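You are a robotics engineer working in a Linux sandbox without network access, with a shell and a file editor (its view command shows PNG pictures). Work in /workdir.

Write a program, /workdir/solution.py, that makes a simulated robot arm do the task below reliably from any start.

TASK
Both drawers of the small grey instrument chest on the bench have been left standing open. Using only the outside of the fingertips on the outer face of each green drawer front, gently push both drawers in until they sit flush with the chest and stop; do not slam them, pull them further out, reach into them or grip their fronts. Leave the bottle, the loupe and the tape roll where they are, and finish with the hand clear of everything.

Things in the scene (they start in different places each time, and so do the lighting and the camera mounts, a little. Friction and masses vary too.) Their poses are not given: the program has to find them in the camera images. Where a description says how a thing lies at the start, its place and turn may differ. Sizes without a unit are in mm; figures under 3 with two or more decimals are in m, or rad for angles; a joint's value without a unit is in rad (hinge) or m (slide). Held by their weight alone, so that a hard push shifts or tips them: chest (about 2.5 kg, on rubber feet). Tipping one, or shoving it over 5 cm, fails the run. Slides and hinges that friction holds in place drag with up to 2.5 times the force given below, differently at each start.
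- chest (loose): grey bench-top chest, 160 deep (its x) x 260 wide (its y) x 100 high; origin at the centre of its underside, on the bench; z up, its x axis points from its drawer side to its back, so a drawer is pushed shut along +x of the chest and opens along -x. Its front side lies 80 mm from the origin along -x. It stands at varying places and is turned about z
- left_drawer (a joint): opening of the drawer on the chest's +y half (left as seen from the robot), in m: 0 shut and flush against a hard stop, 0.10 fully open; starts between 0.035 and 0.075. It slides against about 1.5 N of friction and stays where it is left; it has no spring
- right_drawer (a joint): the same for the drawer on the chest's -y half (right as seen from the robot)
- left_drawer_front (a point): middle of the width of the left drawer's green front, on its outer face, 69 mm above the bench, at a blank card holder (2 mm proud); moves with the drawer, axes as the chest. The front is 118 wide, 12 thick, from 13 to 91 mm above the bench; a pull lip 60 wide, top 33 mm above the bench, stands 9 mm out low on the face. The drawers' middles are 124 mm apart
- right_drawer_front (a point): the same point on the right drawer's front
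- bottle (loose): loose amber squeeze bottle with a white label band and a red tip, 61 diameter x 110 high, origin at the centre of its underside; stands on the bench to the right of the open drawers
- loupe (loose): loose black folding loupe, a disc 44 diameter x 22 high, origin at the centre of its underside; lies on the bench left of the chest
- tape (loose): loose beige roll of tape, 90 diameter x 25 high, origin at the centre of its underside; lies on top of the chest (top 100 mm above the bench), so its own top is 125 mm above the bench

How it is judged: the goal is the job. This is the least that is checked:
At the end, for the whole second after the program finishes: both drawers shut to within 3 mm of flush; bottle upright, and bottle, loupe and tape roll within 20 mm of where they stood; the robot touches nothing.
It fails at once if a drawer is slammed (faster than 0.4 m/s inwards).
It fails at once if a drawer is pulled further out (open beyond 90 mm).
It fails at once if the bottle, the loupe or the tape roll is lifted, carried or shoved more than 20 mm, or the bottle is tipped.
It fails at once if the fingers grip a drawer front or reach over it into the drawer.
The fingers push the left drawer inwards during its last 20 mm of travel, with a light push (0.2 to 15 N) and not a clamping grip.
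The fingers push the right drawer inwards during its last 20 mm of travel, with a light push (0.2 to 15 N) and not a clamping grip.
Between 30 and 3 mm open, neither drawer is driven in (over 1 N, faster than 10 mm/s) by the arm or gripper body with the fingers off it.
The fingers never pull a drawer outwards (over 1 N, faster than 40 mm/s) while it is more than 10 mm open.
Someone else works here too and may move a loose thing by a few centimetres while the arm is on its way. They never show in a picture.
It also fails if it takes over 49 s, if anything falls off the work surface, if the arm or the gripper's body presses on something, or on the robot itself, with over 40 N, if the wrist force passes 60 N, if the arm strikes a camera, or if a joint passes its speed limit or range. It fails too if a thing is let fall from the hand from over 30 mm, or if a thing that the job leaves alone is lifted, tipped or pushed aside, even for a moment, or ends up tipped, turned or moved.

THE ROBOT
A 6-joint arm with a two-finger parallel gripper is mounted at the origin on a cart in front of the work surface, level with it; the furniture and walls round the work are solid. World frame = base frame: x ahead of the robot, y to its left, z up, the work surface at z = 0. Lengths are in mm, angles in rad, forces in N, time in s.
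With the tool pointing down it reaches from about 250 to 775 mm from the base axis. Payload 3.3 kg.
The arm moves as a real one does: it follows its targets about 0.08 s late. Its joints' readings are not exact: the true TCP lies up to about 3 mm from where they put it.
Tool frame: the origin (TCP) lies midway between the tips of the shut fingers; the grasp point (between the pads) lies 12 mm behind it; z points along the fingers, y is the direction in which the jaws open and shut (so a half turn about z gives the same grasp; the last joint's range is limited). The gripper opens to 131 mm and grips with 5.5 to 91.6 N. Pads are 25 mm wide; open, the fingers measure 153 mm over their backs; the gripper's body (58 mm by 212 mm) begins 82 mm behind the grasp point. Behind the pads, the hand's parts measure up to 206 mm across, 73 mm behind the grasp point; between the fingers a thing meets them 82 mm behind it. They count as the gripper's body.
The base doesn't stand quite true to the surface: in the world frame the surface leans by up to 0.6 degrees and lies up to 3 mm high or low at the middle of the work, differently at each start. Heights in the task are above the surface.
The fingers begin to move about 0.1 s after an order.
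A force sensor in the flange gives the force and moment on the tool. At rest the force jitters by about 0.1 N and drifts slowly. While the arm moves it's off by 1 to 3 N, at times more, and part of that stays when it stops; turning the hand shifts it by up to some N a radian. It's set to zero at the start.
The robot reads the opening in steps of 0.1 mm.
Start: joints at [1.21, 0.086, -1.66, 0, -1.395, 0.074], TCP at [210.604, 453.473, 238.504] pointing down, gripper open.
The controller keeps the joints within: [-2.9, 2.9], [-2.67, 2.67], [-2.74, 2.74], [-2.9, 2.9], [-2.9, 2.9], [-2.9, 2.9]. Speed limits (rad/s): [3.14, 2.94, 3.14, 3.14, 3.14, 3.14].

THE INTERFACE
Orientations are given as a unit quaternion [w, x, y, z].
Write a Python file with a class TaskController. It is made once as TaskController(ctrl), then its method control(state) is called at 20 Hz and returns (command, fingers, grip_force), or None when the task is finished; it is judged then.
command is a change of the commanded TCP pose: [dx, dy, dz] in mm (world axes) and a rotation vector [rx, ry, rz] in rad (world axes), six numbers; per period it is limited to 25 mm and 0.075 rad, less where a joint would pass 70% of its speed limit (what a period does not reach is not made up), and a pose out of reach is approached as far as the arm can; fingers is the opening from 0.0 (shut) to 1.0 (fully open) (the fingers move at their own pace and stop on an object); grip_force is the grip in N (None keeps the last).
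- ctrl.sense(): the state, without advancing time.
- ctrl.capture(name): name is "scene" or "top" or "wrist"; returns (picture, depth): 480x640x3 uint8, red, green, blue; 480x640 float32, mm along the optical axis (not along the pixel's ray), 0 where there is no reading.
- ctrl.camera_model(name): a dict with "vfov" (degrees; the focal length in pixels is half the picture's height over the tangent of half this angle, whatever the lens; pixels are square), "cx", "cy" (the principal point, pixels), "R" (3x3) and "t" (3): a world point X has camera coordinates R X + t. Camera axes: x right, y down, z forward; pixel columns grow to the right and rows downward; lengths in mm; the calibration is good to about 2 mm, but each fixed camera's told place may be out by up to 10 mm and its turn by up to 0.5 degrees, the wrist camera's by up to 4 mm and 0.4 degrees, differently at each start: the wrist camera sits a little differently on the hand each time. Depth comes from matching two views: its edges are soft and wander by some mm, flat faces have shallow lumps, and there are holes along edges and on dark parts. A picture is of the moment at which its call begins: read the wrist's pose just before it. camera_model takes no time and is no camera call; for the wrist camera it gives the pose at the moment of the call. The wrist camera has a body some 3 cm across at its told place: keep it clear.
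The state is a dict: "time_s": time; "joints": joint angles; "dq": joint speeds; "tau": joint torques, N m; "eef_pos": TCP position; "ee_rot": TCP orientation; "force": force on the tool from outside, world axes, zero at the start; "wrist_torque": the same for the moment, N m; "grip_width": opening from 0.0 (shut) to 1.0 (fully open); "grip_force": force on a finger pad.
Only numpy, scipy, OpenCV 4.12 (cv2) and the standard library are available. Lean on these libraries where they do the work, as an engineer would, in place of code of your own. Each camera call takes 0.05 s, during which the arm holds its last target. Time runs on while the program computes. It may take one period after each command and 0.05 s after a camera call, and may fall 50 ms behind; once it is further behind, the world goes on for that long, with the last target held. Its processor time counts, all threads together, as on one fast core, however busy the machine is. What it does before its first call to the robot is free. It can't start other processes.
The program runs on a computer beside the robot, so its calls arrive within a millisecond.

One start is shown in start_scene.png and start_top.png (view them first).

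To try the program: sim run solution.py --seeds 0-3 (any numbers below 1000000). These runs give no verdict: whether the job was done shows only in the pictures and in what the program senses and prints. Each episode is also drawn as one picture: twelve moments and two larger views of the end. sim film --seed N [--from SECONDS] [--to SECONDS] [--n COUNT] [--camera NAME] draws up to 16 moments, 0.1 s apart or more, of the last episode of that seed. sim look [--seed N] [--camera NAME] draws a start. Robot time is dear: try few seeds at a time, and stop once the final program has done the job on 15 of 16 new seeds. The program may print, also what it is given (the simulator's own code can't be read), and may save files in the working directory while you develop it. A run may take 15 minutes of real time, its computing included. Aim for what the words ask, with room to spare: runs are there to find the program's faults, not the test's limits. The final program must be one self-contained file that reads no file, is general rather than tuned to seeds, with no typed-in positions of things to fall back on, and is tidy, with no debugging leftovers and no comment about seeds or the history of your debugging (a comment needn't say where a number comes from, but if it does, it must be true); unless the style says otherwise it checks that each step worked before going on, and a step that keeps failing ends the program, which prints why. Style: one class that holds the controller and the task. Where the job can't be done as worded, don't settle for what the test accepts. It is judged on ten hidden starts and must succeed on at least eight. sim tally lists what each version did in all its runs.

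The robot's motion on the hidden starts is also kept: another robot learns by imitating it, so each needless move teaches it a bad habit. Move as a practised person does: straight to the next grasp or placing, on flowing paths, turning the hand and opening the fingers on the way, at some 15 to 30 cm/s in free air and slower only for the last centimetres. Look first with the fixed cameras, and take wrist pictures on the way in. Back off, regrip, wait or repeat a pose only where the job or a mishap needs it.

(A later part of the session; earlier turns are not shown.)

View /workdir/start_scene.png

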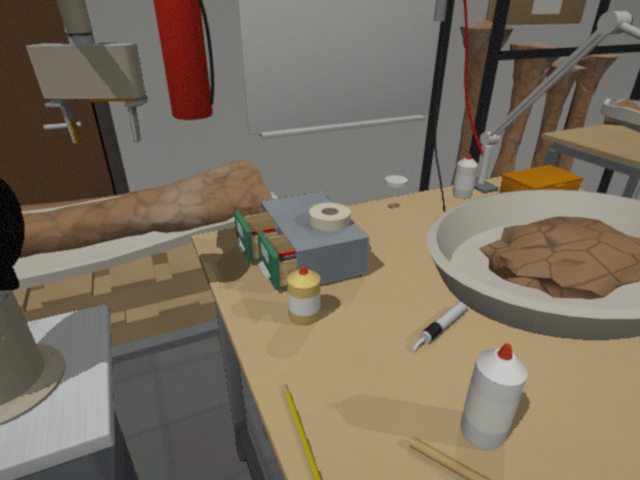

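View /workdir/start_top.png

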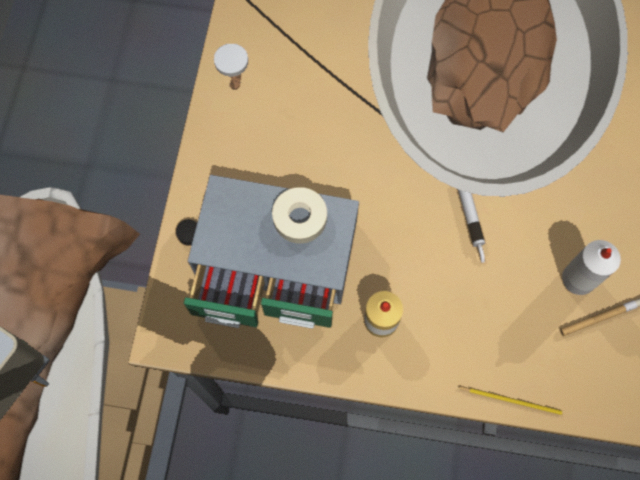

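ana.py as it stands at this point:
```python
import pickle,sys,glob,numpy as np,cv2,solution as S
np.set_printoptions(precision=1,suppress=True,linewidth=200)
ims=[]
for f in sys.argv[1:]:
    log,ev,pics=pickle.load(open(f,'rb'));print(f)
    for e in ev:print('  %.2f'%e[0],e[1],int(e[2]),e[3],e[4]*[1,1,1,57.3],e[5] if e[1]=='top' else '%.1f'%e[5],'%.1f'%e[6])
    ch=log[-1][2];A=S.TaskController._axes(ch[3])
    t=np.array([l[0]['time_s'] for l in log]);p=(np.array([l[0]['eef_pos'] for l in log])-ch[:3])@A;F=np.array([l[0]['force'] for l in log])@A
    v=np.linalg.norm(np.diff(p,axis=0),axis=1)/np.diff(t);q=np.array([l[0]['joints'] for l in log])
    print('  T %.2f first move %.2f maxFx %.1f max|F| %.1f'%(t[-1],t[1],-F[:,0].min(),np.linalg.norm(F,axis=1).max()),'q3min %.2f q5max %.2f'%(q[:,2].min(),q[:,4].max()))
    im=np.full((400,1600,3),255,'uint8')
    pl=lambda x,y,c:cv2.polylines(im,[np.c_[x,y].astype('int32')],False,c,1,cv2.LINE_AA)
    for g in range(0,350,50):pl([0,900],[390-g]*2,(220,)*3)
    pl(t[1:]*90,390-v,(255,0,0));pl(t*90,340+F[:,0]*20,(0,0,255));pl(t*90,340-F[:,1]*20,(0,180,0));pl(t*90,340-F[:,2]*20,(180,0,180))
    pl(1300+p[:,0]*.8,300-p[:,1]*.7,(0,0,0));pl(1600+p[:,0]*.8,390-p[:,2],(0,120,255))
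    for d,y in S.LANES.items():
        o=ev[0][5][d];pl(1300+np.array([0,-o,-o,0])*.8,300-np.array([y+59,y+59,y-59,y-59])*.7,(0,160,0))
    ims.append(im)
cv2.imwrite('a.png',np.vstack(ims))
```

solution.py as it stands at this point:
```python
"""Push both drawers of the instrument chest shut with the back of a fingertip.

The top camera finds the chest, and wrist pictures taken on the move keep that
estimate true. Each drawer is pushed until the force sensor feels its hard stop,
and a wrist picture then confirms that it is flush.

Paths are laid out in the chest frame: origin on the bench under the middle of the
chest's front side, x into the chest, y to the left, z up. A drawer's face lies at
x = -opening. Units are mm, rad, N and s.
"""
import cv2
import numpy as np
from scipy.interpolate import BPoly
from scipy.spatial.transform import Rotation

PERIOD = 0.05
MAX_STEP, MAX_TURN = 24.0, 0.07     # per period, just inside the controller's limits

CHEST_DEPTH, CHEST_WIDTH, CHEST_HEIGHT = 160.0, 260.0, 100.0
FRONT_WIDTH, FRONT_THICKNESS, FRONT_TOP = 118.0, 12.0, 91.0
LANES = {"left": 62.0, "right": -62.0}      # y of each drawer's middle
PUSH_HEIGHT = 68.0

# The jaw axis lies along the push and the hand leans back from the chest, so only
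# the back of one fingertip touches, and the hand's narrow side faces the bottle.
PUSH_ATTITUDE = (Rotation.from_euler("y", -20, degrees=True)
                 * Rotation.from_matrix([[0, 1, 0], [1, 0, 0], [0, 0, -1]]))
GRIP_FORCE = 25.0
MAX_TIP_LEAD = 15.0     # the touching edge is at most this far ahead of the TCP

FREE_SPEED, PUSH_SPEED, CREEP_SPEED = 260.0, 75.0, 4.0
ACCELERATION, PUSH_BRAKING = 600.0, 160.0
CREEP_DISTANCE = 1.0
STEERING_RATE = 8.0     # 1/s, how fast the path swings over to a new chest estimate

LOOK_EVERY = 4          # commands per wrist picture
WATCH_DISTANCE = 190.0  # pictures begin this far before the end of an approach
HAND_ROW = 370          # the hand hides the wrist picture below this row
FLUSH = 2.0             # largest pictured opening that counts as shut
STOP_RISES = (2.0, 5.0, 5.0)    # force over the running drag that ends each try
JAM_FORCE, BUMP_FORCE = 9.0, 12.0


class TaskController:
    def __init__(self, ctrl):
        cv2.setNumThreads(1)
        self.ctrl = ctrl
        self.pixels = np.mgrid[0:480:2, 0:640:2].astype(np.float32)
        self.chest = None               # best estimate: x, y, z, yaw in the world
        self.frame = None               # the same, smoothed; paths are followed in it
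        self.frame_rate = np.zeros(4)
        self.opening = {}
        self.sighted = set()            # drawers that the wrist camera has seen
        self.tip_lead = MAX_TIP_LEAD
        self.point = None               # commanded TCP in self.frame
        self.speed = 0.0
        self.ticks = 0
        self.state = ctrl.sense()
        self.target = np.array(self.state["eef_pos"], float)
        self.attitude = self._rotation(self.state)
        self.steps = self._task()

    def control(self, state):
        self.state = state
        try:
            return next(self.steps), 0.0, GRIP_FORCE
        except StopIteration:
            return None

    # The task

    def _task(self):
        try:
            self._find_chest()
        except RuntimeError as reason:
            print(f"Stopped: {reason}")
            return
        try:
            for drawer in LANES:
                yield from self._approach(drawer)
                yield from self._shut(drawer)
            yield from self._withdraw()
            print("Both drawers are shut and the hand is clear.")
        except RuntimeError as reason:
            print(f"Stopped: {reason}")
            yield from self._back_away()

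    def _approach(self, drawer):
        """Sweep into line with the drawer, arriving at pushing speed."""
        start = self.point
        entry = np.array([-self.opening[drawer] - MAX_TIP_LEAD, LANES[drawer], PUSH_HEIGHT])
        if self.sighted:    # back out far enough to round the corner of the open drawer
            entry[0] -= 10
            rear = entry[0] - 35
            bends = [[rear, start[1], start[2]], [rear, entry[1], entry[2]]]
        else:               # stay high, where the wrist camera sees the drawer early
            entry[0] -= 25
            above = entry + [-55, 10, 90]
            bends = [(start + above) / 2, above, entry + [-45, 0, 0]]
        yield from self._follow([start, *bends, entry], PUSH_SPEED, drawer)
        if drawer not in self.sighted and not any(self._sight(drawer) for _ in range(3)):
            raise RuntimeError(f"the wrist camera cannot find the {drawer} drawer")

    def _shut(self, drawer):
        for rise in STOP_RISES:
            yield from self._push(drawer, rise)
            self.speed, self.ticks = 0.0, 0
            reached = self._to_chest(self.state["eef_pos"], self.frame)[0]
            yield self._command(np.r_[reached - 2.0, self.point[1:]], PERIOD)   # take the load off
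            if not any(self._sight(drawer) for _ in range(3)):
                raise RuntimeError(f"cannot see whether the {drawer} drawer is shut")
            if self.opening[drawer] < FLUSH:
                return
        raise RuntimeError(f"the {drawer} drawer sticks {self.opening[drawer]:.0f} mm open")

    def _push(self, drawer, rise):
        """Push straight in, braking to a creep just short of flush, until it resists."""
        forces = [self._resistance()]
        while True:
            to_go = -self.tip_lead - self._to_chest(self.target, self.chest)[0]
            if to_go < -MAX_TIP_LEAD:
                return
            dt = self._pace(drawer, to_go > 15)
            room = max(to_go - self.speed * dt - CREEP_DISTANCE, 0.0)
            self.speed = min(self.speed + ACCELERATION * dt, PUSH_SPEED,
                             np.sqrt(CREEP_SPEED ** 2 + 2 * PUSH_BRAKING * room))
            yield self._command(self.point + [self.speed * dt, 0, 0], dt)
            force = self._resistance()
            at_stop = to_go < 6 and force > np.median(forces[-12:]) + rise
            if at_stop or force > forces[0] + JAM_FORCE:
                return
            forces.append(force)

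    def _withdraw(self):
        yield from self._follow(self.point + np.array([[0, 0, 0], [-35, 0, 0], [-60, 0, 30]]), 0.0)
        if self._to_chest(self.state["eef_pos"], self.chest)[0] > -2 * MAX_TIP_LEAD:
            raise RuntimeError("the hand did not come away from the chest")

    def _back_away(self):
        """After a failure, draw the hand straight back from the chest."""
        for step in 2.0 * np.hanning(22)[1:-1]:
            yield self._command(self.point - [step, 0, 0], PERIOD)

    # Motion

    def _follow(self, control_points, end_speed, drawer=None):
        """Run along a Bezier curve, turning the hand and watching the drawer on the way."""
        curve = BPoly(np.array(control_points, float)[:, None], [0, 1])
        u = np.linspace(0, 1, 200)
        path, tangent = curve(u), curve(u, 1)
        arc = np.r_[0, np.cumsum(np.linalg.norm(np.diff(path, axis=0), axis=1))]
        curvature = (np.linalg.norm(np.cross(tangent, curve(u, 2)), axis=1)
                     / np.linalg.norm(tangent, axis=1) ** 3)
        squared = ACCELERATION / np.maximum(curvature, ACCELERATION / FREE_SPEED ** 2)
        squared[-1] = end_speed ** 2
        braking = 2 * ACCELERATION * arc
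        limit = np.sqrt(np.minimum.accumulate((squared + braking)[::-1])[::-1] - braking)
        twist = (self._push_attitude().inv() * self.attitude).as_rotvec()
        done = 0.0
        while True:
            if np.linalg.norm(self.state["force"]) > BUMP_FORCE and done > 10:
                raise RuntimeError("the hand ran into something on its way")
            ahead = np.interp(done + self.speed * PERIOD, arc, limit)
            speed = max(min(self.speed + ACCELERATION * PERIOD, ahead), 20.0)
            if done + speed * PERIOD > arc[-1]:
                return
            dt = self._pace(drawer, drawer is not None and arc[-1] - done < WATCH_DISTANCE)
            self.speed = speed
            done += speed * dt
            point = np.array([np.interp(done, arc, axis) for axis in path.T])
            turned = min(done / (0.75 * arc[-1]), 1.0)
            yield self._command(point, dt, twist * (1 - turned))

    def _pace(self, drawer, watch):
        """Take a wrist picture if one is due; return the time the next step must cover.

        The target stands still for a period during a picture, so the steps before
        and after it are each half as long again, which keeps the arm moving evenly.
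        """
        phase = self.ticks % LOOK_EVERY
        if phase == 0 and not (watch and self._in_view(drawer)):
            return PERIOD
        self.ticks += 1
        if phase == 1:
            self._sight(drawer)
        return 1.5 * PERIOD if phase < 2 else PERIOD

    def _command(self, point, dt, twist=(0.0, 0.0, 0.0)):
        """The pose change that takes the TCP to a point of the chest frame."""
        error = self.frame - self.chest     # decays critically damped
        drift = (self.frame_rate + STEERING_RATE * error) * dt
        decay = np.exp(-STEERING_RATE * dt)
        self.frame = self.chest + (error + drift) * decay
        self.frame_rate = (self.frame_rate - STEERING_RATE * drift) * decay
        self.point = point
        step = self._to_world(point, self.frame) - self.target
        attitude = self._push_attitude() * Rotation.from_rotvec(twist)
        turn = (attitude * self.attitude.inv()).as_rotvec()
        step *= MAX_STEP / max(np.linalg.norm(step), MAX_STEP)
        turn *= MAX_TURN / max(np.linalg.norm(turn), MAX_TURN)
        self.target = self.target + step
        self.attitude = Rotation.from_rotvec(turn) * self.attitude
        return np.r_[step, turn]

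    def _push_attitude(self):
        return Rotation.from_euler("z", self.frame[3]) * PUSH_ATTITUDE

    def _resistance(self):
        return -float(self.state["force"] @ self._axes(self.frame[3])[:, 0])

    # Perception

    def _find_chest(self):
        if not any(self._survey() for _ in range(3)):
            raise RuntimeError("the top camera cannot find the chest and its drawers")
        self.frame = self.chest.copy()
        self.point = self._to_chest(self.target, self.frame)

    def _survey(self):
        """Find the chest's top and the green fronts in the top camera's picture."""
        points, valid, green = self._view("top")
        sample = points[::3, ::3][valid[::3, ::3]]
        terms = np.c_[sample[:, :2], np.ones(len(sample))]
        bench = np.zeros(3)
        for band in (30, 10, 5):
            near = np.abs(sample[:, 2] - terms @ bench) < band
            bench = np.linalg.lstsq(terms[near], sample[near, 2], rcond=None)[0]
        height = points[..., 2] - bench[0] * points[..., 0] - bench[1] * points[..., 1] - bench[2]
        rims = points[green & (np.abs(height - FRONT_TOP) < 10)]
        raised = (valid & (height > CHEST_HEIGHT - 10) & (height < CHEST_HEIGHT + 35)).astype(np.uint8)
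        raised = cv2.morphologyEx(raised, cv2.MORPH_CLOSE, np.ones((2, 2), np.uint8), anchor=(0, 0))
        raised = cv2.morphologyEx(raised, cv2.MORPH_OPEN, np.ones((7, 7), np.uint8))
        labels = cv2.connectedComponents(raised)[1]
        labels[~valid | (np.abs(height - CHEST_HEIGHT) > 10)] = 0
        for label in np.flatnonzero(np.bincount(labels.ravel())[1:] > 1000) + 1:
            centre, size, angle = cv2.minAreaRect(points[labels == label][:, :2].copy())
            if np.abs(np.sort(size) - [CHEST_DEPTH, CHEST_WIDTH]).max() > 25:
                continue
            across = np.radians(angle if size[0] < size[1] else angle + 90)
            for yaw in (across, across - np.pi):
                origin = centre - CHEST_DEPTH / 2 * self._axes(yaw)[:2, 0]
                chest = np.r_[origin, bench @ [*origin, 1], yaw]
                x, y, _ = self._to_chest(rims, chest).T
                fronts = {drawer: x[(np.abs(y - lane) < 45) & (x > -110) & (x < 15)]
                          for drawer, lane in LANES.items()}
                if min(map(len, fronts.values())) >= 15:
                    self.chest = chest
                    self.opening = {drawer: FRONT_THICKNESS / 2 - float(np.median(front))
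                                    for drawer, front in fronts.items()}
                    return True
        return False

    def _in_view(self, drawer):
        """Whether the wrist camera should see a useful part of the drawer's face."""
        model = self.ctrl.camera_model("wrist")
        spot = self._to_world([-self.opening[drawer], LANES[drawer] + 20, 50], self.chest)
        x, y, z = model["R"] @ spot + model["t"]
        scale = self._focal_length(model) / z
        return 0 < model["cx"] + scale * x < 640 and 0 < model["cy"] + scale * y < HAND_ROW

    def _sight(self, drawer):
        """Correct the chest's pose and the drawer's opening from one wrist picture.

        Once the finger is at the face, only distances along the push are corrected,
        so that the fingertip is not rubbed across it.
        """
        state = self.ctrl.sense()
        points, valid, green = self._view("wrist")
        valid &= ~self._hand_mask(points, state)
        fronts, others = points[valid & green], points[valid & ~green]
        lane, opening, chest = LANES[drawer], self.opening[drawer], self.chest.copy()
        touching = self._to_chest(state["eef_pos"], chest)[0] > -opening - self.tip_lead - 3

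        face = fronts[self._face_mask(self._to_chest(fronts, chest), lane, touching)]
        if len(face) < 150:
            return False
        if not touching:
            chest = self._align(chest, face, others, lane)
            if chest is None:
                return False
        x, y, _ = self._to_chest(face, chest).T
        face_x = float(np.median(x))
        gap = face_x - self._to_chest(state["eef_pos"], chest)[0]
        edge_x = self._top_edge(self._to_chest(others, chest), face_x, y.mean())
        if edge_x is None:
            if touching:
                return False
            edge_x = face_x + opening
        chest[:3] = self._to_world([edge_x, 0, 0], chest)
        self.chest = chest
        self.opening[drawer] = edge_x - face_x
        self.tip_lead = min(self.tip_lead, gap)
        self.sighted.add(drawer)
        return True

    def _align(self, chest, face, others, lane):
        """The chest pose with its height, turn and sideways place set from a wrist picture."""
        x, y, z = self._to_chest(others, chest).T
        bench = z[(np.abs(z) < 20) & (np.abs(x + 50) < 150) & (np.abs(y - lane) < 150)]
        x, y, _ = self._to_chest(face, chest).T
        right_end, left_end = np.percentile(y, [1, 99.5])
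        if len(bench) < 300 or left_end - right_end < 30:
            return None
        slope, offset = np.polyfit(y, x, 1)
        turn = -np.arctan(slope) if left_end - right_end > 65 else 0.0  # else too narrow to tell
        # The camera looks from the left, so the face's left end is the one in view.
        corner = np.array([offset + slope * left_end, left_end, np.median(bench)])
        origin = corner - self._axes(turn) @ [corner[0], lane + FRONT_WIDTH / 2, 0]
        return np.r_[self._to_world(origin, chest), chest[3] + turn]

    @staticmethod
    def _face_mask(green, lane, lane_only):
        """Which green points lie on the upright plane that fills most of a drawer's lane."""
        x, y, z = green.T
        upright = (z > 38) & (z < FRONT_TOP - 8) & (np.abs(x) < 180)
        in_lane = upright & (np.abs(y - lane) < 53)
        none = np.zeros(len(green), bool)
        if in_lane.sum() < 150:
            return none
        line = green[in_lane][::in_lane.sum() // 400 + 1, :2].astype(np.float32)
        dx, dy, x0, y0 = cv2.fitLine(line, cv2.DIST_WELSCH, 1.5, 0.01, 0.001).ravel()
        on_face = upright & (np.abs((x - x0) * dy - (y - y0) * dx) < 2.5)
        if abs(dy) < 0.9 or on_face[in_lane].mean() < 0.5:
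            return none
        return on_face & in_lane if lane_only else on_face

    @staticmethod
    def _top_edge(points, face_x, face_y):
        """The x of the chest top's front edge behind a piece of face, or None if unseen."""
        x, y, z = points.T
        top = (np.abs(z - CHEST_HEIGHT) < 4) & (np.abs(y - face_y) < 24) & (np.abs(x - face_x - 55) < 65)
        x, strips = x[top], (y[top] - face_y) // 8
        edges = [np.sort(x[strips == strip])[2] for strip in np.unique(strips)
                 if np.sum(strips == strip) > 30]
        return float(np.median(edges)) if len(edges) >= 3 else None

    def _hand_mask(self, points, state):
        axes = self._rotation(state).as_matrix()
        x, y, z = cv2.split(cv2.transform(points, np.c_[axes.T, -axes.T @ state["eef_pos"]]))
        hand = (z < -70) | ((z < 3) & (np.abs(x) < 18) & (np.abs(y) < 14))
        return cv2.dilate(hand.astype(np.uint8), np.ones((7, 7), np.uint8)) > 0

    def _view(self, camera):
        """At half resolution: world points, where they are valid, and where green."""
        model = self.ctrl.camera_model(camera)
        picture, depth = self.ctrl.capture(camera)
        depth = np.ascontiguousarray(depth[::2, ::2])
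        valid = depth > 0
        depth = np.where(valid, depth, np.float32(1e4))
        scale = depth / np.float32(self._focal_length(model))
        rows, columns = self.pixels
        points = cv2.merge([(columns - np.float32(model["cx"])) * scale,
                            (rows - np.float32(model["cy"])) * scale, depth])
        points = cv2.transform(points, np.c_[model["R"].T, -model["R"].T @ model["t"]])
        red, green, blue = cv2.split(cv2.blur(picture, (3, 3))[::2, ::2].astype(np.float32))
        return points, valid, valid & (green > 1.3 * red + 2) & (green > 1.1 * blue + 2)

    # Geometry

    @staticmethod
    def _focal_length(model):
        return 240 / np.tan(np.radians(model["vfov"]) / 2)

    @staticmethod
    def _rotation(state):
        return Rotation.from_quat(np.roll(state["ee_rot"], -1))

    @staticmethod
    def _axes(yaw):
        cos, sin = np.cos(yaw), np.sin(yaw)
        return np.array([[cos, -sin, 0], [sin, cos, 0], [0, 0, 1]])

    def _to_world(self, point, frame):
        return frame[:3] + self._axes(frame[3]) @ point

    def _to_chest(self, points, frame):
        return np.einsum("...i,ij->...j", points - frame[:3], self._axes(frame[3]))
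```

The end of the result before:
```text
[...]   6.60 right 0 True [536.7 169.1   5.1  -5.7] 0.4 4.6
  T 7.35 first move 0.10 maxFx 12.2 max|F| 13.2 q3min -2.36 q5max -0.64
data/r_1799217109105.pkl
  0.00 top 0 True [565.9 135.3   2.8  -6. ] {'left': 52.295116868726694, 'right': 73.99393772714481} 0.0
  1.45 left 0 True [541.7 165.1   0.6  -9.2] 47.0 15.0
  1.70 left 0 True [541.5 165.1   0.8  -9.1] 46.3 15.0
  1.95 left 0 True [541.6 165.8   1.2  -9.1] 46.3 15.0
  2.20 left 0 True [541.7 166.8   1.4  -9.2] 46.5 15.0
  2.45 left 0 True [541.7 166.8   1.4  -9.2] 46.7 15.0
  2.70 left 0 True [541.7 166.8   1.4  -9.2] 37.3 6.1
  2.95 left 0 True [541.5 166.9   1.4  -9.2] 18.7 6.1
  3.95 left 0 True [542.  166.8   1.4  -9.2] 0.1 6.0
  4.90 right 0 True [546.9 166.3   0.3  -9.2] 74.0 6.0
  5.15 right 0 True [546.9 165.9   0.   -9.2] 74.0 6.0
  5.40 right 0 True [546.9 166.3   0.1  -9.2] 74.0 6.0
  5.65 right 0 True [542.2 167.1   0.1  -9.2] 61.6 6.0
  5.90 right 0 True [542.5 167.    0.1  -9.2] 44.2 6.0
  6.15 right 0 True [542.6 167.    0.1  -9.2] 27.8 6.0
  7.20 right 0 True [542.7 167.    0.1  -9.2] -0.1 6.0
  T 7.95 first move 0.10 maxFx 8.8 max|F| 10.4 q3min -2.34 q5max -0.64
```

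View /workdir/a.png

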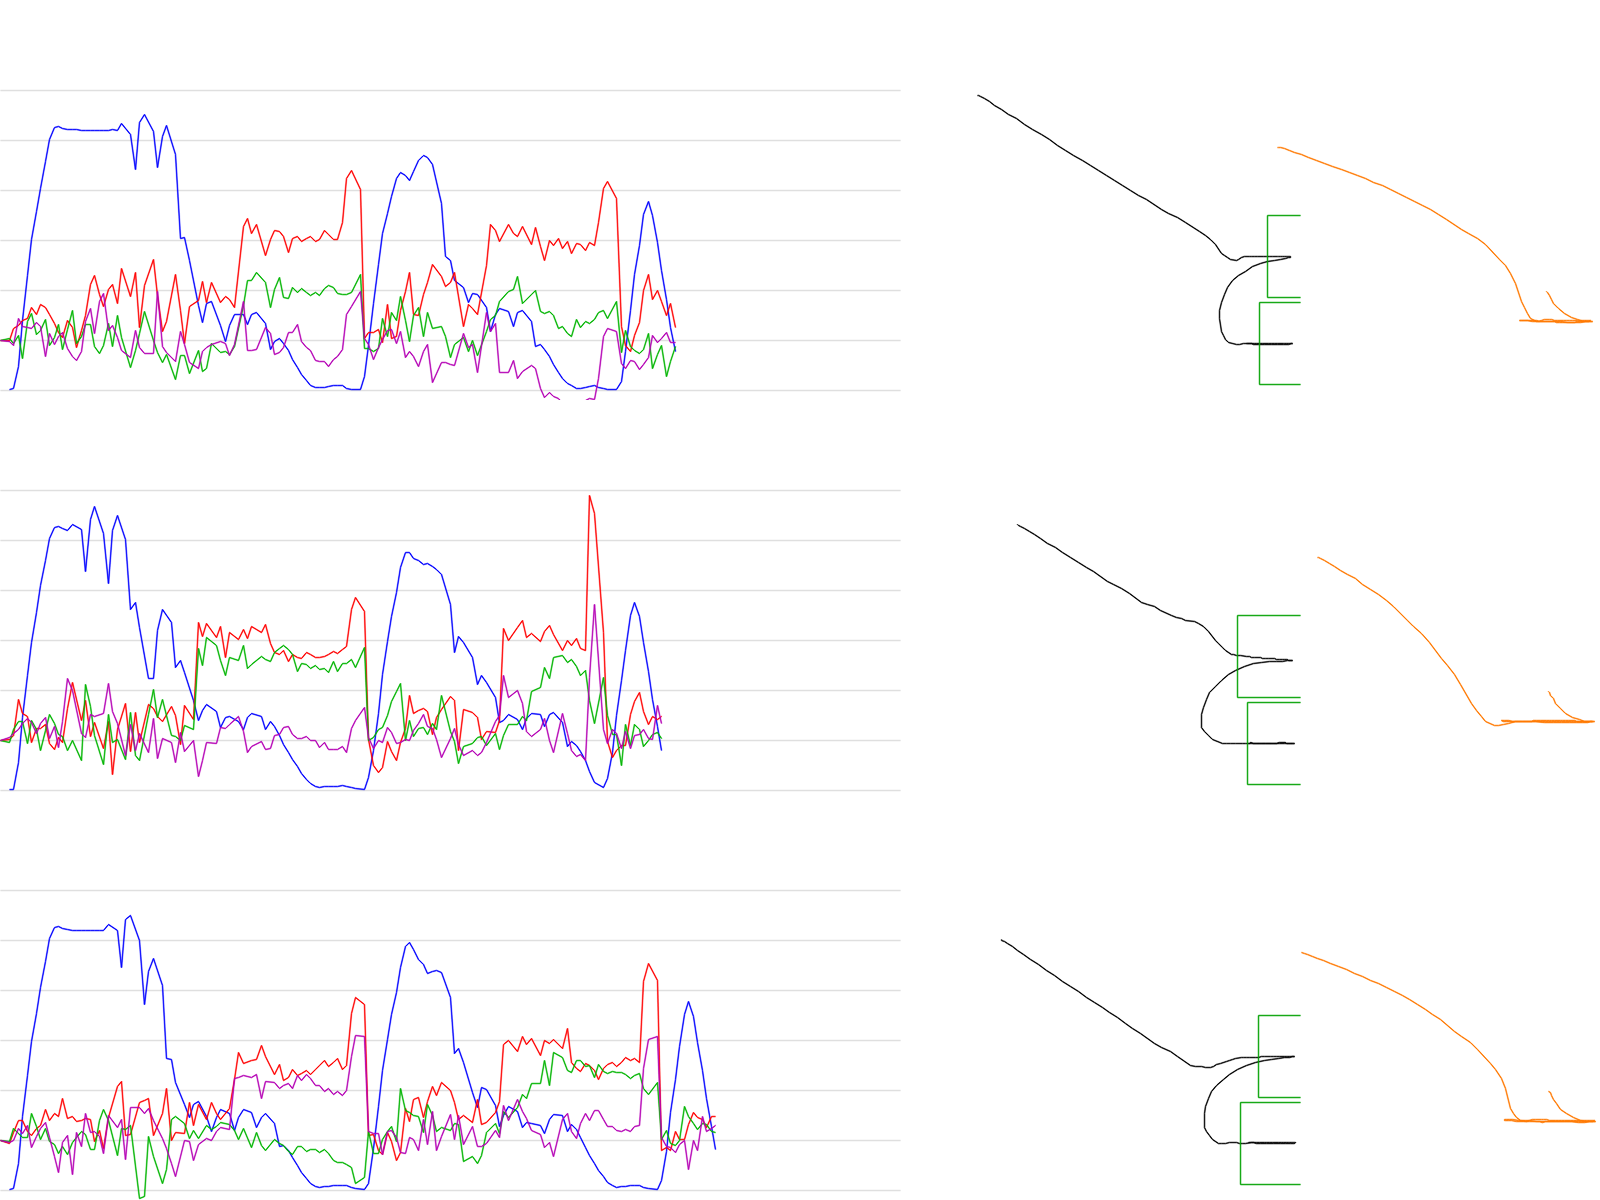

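```bash
cd /workdir; python3 - <<'E'
s=open('solution.py').read()
a=s.index("    def _task(self"); b=s.index("    def _approach")
s=s[:a]+'''    def _task(self):
        try:
            self._find_chest()
            for drawer in LANES:
                yield from self._approach(drawer)
                yield from self._shut(drawer)
            yield from self._withdraw()
            print("Both drawers are shut and the hand is clear.")
        except RuntimeError as reason:
            print(f"Stopped: {reason}.")
            if self.point is not None:
                yield from self._back_away()

'''+s[b:]
s=s.replace('''        start = self.point
        entry''','''        self.tip_lead = MAX_TIP_LEAD
        start = self.point
        entry''')
s=s.replace("        self.tip_lead = MAX_TIP_LEAD\n        self.point = None","        self.tip_lead = MAX_TIP_LEAD    # least gap pictured between TCP and this face\n        self.point = None")
s=s.replace("left_end - right_end < 30:","left_end - right_end < 20:")
s=s.replace('''        turn = -np.arctan(slope) if left_end - right_end > 65 else 0.0  # else too narrow to tell
''','''        trust = np.clip((left_end - right_end - 30) / 35, 0, 1)     # narrow views give poor angles
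        turn = -trust * np.arctan(slope)
''')
s=s.replace('''{drawer: FRONT_THICKNESS / 2 - float(np.median(front))
''','''{drawer: -float(np.percentile(front, 30))
''')
s=s.replace("FRONT_WIDTH, FRONT_THICKNESS, FRONT_TOP = 118.0, 12.0, 91.0","FRONT_WIDTH, FRONT_TOP = 118.0, 91.0")
open('solution.py','w').write(s)
E
mv data/r_* old/; cat > off2.py <<'E'
import pickle,glob,numpy as np,cv2,solution as S
np.set_printoptions(precision=1,suppress=True)
class Fake:
    def sense(s):return s.st
    def camera_model(s,n):return s.m
    def capture(s,n):return s.im,s.d
c=Fake();ims=[]
for f in sorted(glob.glob('old/r_*')):
    log,ev,pics=pickle.load(open(f,'rb'));_,c.st,c.m,c.im,c.d=pics[0];T=S.TaskController(c);T._find_chest()
    print(T.opening,[round(e[5],1) for e in ev[1:]])
    ims.append(np.vstack([pics[0][3][130:380,150:470,::-1],pics[-1][3][130:380,150:470,::-1],np.clip(cv2.absdiff(pics[0][3],pics[-1][3])[130:380,150:470].astype(int)*3,0,255).astype('uint8')]))
cv2.imwrite('b.png',np.hstack(ims))
E
python3 off2.py
```

View /workdir/b.png

```text
{'left': 38.99390239262144, 'right': 50.55534008877755} [43.3, 43.3, 38.6, 38.1, 38.1, 37.7, 37.8, 34.6, 16.9, -0.3, 55.4, 55.4, 51.6, 45.4, 28.2, -0.5]
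{'left': 54.3938857281929, 'right': 51.107617415333216} [58.8, 58.8, 58.8, 58.8, 58.8, 58.8, 58.9, 43.0, 24.4, 0.1, 55.8, 49.1, 49.6, 44.8, 26.0, -0.1]
{'left': 52.81372569314682, 'right': 64.08694314257741} [56.6, 56.6, 56.6, 56.6, 56.6, 58.7, 55.9, 35.8, 17.5, -0.4, 68.6, 68.6, 63.7, 53.7, 37.3, 19.1, -0.3]
{'left': 35.365841479542226, 'right': 47.62774405793607} [37.7, 36.9, 36.9, 37.0, 37.3, 23.2, -0.1, 51.1, 51.1, 50.1, 37.9, 18.7, -0.2]
{'left': 73.43393709147875, 'right': 61.58235082576112} [77.8, 77.8, 77.8, 64.9, 46.9, 29.7, 0.4, 66.0, 66.0, 60.2, 53.2, 35.9, 18.0, 0.4]
{'left': 47.671288380764366, 'right': 69.60331135061728} [47.0, 46.3, 46.3, 46.5, 46.7, 37.3, 18.7, 0.1, 74.0, 74.0, 74.0, 61.6, 44.2, 27.8, -0.1]
```

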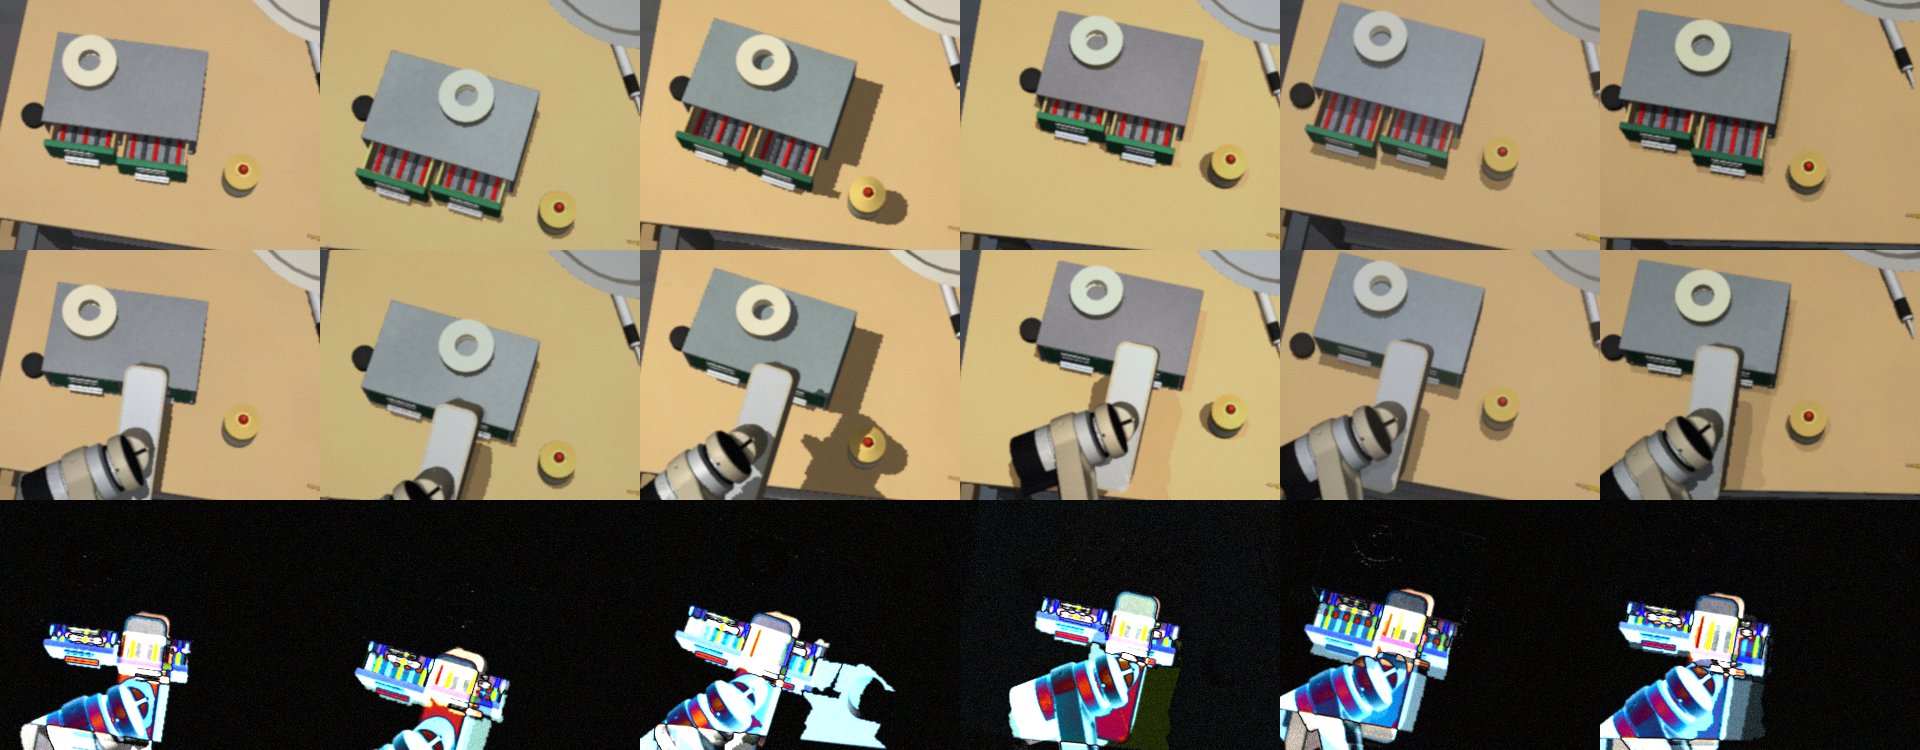

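```bash
cd /workdir; python3 - <<'E'
s=open('solution.py').read()
s=s.replace("dt = self._pace(drawer, to_go > 15)","dt = self._pace(drawer, self.opening[drawer] > LAST_LOOK)")
s=s.replace("HAND_ROW = 370 ","LAST_LOOK = 25.0        # and end once the drawer is seen pushed in to this opening\nHAND_ROW = 370 ")
s=s.replace('''        """Push straight in, braking to a creep just short of flush, until it resists."""
''','''        """Push straight in, braking to a creep just short of flush, until it resists.

        A picture taken while the finger drives the drawer shows how far the tip
        leads the TCP, and so where the stop will come, whatever the camera's offset.
        """
''')
open('solution.py','w').write(s)
E
cat solution.py wrap.txt > dev.py
cp dev.py devA.py; echo 'STOP_RISES=(-1.0,5.0,5.0)' >> devA.py
cp dev.py devB.py; echo 'FLUSH=-5' >> devB.py
sim run devA.py --seeds 8; sim run devB.py --seeds 9; sim run dev.py --seeds 10-11; python3 ana.py data/r_*
```

View /workdir/a.png

```text
seed 8: ran (9.82 s, 0.17 s of it while the program computed)
  peaks (forces smoothed over 0.04 s; joint_speed as a share of its limit): {'wrist_N': 13.51, 'joint_speed': 0.35}
  printed:
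    Both drawers are shut and the hand is clear.
    /workdir/data/r_1799217203692.pkl
seed 8 drawn, picture: /workdir/pics/film_13_8.png
1 run
seed 9: ran (11.2 s)
  peaks (forces smoothed over 0.04 s; joint_speed as a share of its limit): {'wrist_N': 19.62, 'joint_speed': 0.31}
  printed:
    Stopped: the left drawer sticks 0 mm open.
    /workdir/data/r_1799217248949.pkl
seed 9 drawn, picture: /workdir/pics/film_14_9.png
1 run
seed 10: ran (8.69 s, 0.44 s of it while the program computed)
  peaks (forces smoothed over 0.04 s; joint_speed as a share of its limit): {'wrist_N': 5.45, 'joint_speed': 0.27}
  printed:
    Both drawers are shut and the hand is clear.
    /workdir/data/r_1799217330990.pkl
seed 11: ran (9.11 s, 0.06 s of it while the program computed)
  peaks (forces smoothed over 0.04 s; joint_speed as a share of its limit): {'wrist_N': 8.94, 'joint_speed': 0.28}
  printed:
    Both drawers are shut and the hand is clear.
    /workdir/data/r_1799217344130.pkl
seed 10 drawn, picture: /workdir/pics/film_16_10.png
seed 11 drawn, picture: /workdir/pics/film_16_11.png
2 run
data/r_1799217203692.pkl
  0.00 top 0 True [505.4 135.5   3.4   5.4] {'left': 71.60238218541824, 'right': 49.29060036268638} 0.0
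  1.05 left 0 True [495.8 128.4  -0.3   3.6] 71.6 15.0
  1.30 left 0 True [496.7 129.1  -0.6   4.8] 69.9 15.0
  1.55 left 0 True [497.7 128.6  -0.6   5.2] 69.9 15.0
  1.80 left 0 True [497.7 128.8  -0.3   5.1] 69.9 15.0
  2.05 left 0 True [497.5 129.2  -0.2   4.9] 69.9 15.0
  2.30 left 0 True [497.  129.2  -0.2   4.9] 69.1 14.8
  2.55 left 0 True [497.  129.2  -0.2   4.9] 60.0 5.5
  2.80 left 0 True [497.  129.2  -0.2   4.9] 41.1 5.5
  3.05 left 0 True [497.2 129.2  -0.2   4.9] 22.9 5.5
  3.45 left 0 True [497.3 129.2  -0.2   4.9] 3.1 5.5
  4.35 left 0 True [497.5 129.2  -0.2   4.9] -0.2 5.4
  5.25 right 0 True [498.3 130.7  -0.2   4.6] 49.9 15.0
  5.50 right 0 True [498.3 131.   -0.1   5.1] 49.9 15.0
  5.75 right 0 True [498.6 131.1  -0.1   5.1] 50.2 14.9
  6.00 right 0 True [498.7 131.1  -0.1   5.1] 40.7 5.6
  6.25 right 0 True [498.8 131.1  -0.1   5.1] 21.7 5.6
  6.60 right 0 True [498.9 131.1  -0.1   5.1] 4.3 5.6
  7.55 right 0 True [499.  131.1  -0.1   5.1] -0.3 5.5
  T 8.30 first move 0.10 maxFx 10.9 max|F| 13.2 q3min -2.44 q5max -0.60
data/r_1799217248949.pkl
  0.00 top 0 True [515.8 165.5   5.2   4.2] {'left': 68.71999297796872, 'right': 71.778879218787} 0.0
  1.00 left 0 True [503.8 153.4  -1.9   3.8] 68.7 15.0
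  1.25 left 0 True [501.7 144.9  -1.7   5. ] 64.5 15.0
  1.50 left 0 True [501.7 148.3  -1.1   4.8] 64.5 15.0
  1.75 left 0 True [501.5 153.6  -0.6   4.9] 64.5 15.0
  2.00 left 0 True [501.4 149.7  -0.4   4.6] 64.5 15.0
  2.25 left 0 True [500.4 149.6  -0.4   4.6] 63.6 14.8
  2.50 left 0 True [500.4 149.6  -0.4   4.6] 51.7 8.4
  2.75 left 0 True [500.8 149.7  -0.4   4.6] 33.9 8.3
  3.00 left 0 True [500.5 149.6  -0.4   4.6] 15.2 8.3
  3.90 left 0 True [500.4 149.6  -0.4   4.6] -0.1 8.1
  4.65 left 0 True [500.4 149.6  -0.4   4.6] -0.3 8.1
  8.80 left 0 True [515.5 150.8  -0.4   4.6] 0.0 8.1
  T 9.85 first move 0.10 maxFx 17.2 max|F| 20.7 q3min -2.40 q5max -0.63
data/r_1799217330990.pkl
  0.00 top 0 True [496.3 193.5   3.4 -10.7] {'left': 55.651921100819465, 'right': 39.18045958710553} 0.0
  1.29 left 0 True [487.2 185.   -1.1 -11.3] 55.7 15.0
  1.54 left 0 True [488.  184.3  -1.2 -10.8] 54.9 15.0
  1.79 left 0 True [488.  183.4  -0.9 -11.3] 54.9 15.0
  2.04 left 0 True [488.  183.7  -0.5 -11.6] 54.9 15.0
  2.29 left 0 True [488.8 184.3  -0.2 -11.5] 55.4 15.0
  2.54 left 0 True [488.6 184.3  -0.2 -11.5] 55.3 11.7
  2.79 left 0 True [489.  184.2  -0.2 -11.5] 43.6 4.9
  3.04 left 0 True [489.1 184.2  -0.2 -11.5] 24.8 4.9
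  3.99 left 0 True [488.9 184.2  -0.2 -11.5] 0.1 4.9
  4.84 right 0 True [489.9 184.9  -0.7 -11.6] 40.0 15.0
  5.09 right 0 True [490.6 184.2  -0.7 -11.7] 40.7 15.0
  5.34 right 0 True [490.2 184.3  -0.7 -11.7] 40.4 15.0
  5.59 right 0 True [490.4 184.3  -0.7 -11.7] 32.4 4.8
  5.84 right 0 True [490.7 184.2  -0.7 -11.7] 16.5 4.7
  6.59 right 0 True [490.7 184.2  -0.7 -11.7] 0.3 4.7
  T 7.34 first move 0.54 maxFx 5.9 max|F| 6.6 q3min -2.37 q5max -0.67
data/r_1799217344130.pkl
  0.00 top 0 True [501.5 106.4   0.6 -14.4] {'left': 39.163761113037644, 'right': 67.10854025053415} 0.0
  1.21 left 0 True [510.8  96.8  -6.2 -14. ] 39.2 15.0
  1.46 left 0 True [512.6  95.8  -6.1 -14.2] 40.9 15.0
  1.71 left 0 True [512.7  96.6  -5.9 -14.1] 40.3 15.0
  1.96 left 0 True [512.2  96.4  -5.8 -14.4] 40.3 15.0
  2.21 left 0 True [512.4  96.8  -5.7 -14.3] 40.1 15.0
  2.46 left 0 True [512.3  96.9  -5.7 -14.3] 40.0 9.0
  2.71 left 0 True [512.4  96.9  -5.7 -14.3] 21.1 9.0
  3.81 left 0 True [512.6  96.8  -5.7 -14.3] -0.4 9.0
  4.76 right 0 True [508.9  97.5  -5.8 -14.4] 67.1 15.0
  5.01 right 0 True [509.1  97.6  -5.7 -14.7] 67.1 15.0
  5.26 right 0 True [513.3  96.5  -5.7 -14.7] 71.5 13.8
  5.51 right 0 True [513.4  96.5  -5.7 -14.7] 56.5 8.9
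  5.76 right 0 True [513.3  96.5  -5.7 -14.7] 35.3 8.9
  6.01 right 0 True [513.3  96.5  -5.7 -14.7] 16.2 8.9
  7.01 right 0 True [513.3  96.5  -5.7 -14.7] -0.7 8.9
  T 7.76 first move 0.16 maxFx 7.9 max|F| 9.7 q3min -2.45 q5max -0.62
```

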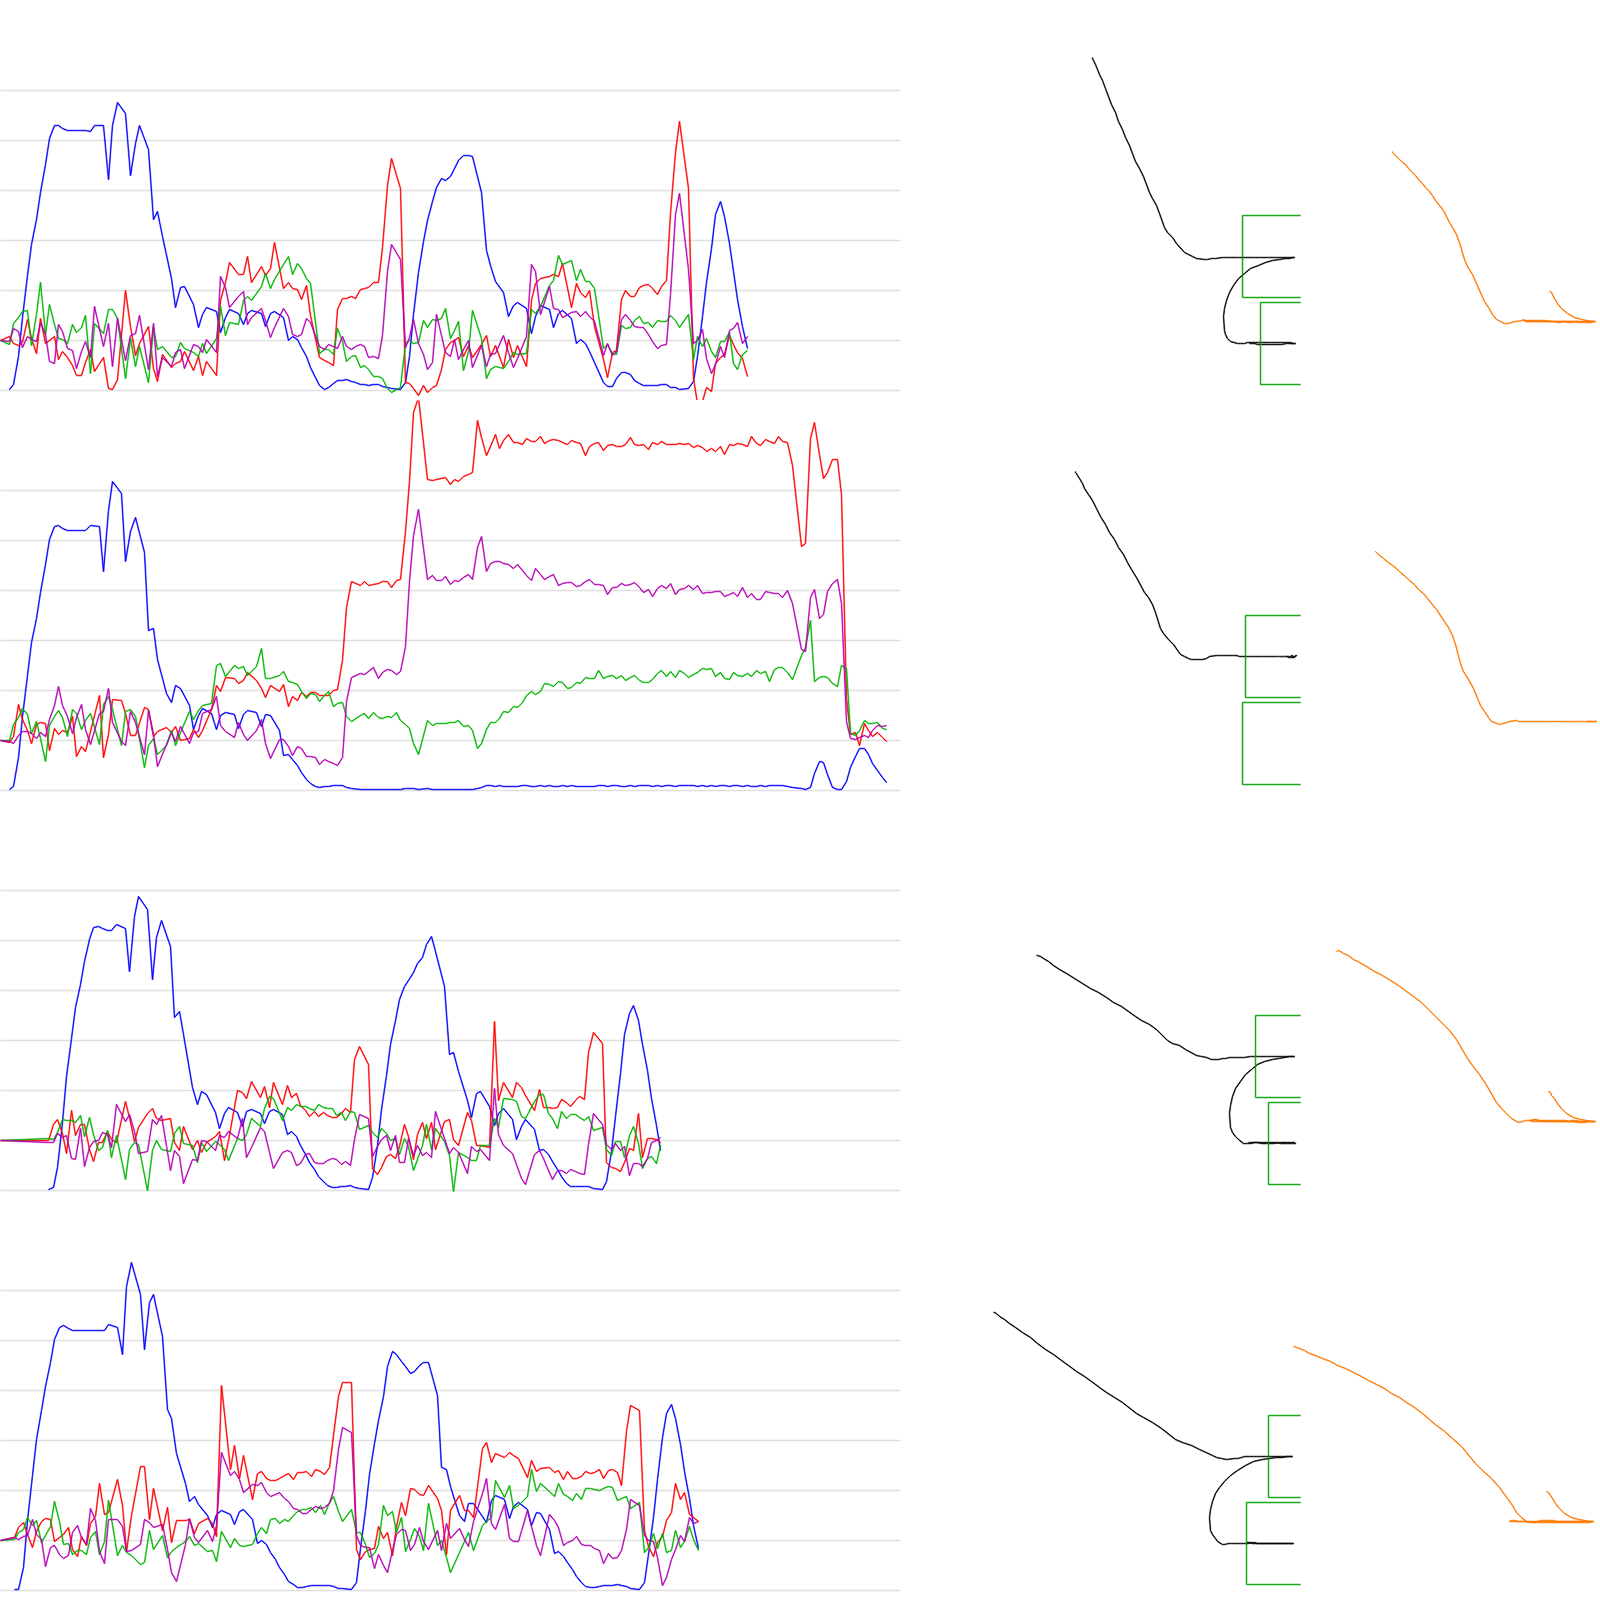

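```bash
cd /workdir; python3 - <<'E'
s=open('solution.py').read()
a=s.index("    def _shut(self"); b=s.index("    def _push(self")
s=s[:a]+'''    def _shut(self, drawer):
        for rise in STOP_RISES:
            yield from self._push(drawer, rise)
            self.speed, self.ticks = 0.0, 0
            reached = self._to_chest(self.state["eef_pos"], self.frame)[0]
            yield self._command(np.r_[reached - 3.0, self.point[1:]], PERIOD)   # ease off
            if not any(self._sight(drawer) for _ in range(3)):
                raise RuntimeError(f"cannot see whether the {drawer} drawer is shut")
            if self.opening[drawer] < FLUSH:
                return
            yield from self._back_away(8.0)     # a new try must start with no load on
        raise RuntimeError(f"the {drawer} drawer sticks {self.opening[drawer]:.0f} mm open")

'''+s[b:]
s=s.replace("if to_go < -MAX_TIP_LEAD:","if to_go < -MAX_OVERRUN:")
s=s.replace("CREEP_DISTANCE = 1.0\n","CREEP_DISTANCE = 1.0    # the creep begins this far before the expected stop\nMAX_OVERRUN = 3.0       # and is given up this far beyond it\n")
s=s.replace('''    def _back_away(self):
        """After a failure, draw the hand straight back from the chest."""
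        for step in 2.0 * np.hanning(22)[1:-1]:
''','''    def _back_away(self, distance):
        """After a mishap, draw the hand straight back from the chest."""
        profile = np.hanning(14)[1:]
        for step in distance * profile / profile.sum():
''')
s=s.replace("yield from self._back_away()","yield from self._back_away(30.0)")
s=s.replace("JAM_FORCE, BUMP_FORCE = 9.0, 12.0","JAM_FORCE = 9.0         # force over the unloaded reading that ends any push\nBUMP_FORCE = 12.0       # force that ends a move through free air")
s=s.replace("points[::3, ::3][valid[::3, ::3]]","points[::6, ::6][valid[::6, ::6]]")
open('solution.py','w').write(s)
E
mv data/r_* old/; cat > off3.py <<'E'
import pickle,glob,numpy as np,time,cProfile,pstats,solution as S
class Fake:
    def sense(s):return s.st
    def camera_model(s,n):return s.m
    def capture(s,n):return s.im,s.d
c=Fake();log,ev,pics=pickle.load(open('old/r_1799217248949.pkl','rb'));_,c.st,c.m,c.im,c.d=pics[0];T=S.TaskController(c)
pr=cProfile.Profile();t=time.process_time();pr.runcall(T.control,c.st);print(time.process_time()-t);pstats.Stats(pr).sort_stats('tottime').print_stats(5)
for _,c.st,c.m,c.im,c.d in pics[1:7]:
    t=time.process_time();T._sight('left');print(round(time.process_time()-t,3),T.chest.round(2))
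import cv2
cv2.imwrite('b.png',np.vstack([np.hstack([p[3][...,::-1] for p in pics[i:i+3]]) for i in(1,4)]))
E
python3 off3.py
```

View /workdir/b.png

```text
0.013746176999999804
         764 function calls in 0.013 seconds

   Ordered by: internal time
   List reduced from 164 to 5 due to restriction <5>

   ncalls  tottime  percall  cumtime  percall filename:lineno(function)
        1    0.003    0.003    0.011    0.011 /workdir/solution.py:226(_survey)
        1    0.001    0.001    0.006    0.006 /workdir/solution.py:351(_view)
       18    0.001    0.000    0.001    0.000 {method 'astype' of 'numpy.ndarray' objects}
        1    0.001    0.001    0.001    0.001 {split}
        1    0.001    0.001    0.001    0.001 {blur}


0.018 [ 5.0395e+02  1.5347e+02 -1.9000e+00  7.0000e-02]
0.017 [ 5.0166e+02  1.4491e+02 -1.6700e+00  9.0000e-02]
0.017 [ 5.0173e+02  1.4834e+02 -1.1000e+00  8.0000e-02]
0.016 [ 5.0153e+02  1.5359e+02 -5.5000e-01  9.0000e-02]
0.018 [ 5.0141e+02  1.4972e+02 -4.4000e-01  8.0000e-02]
0.012 [ 5.0038e+02  1.4964e+02 -4.4000e-01  8.0000e-02]
```

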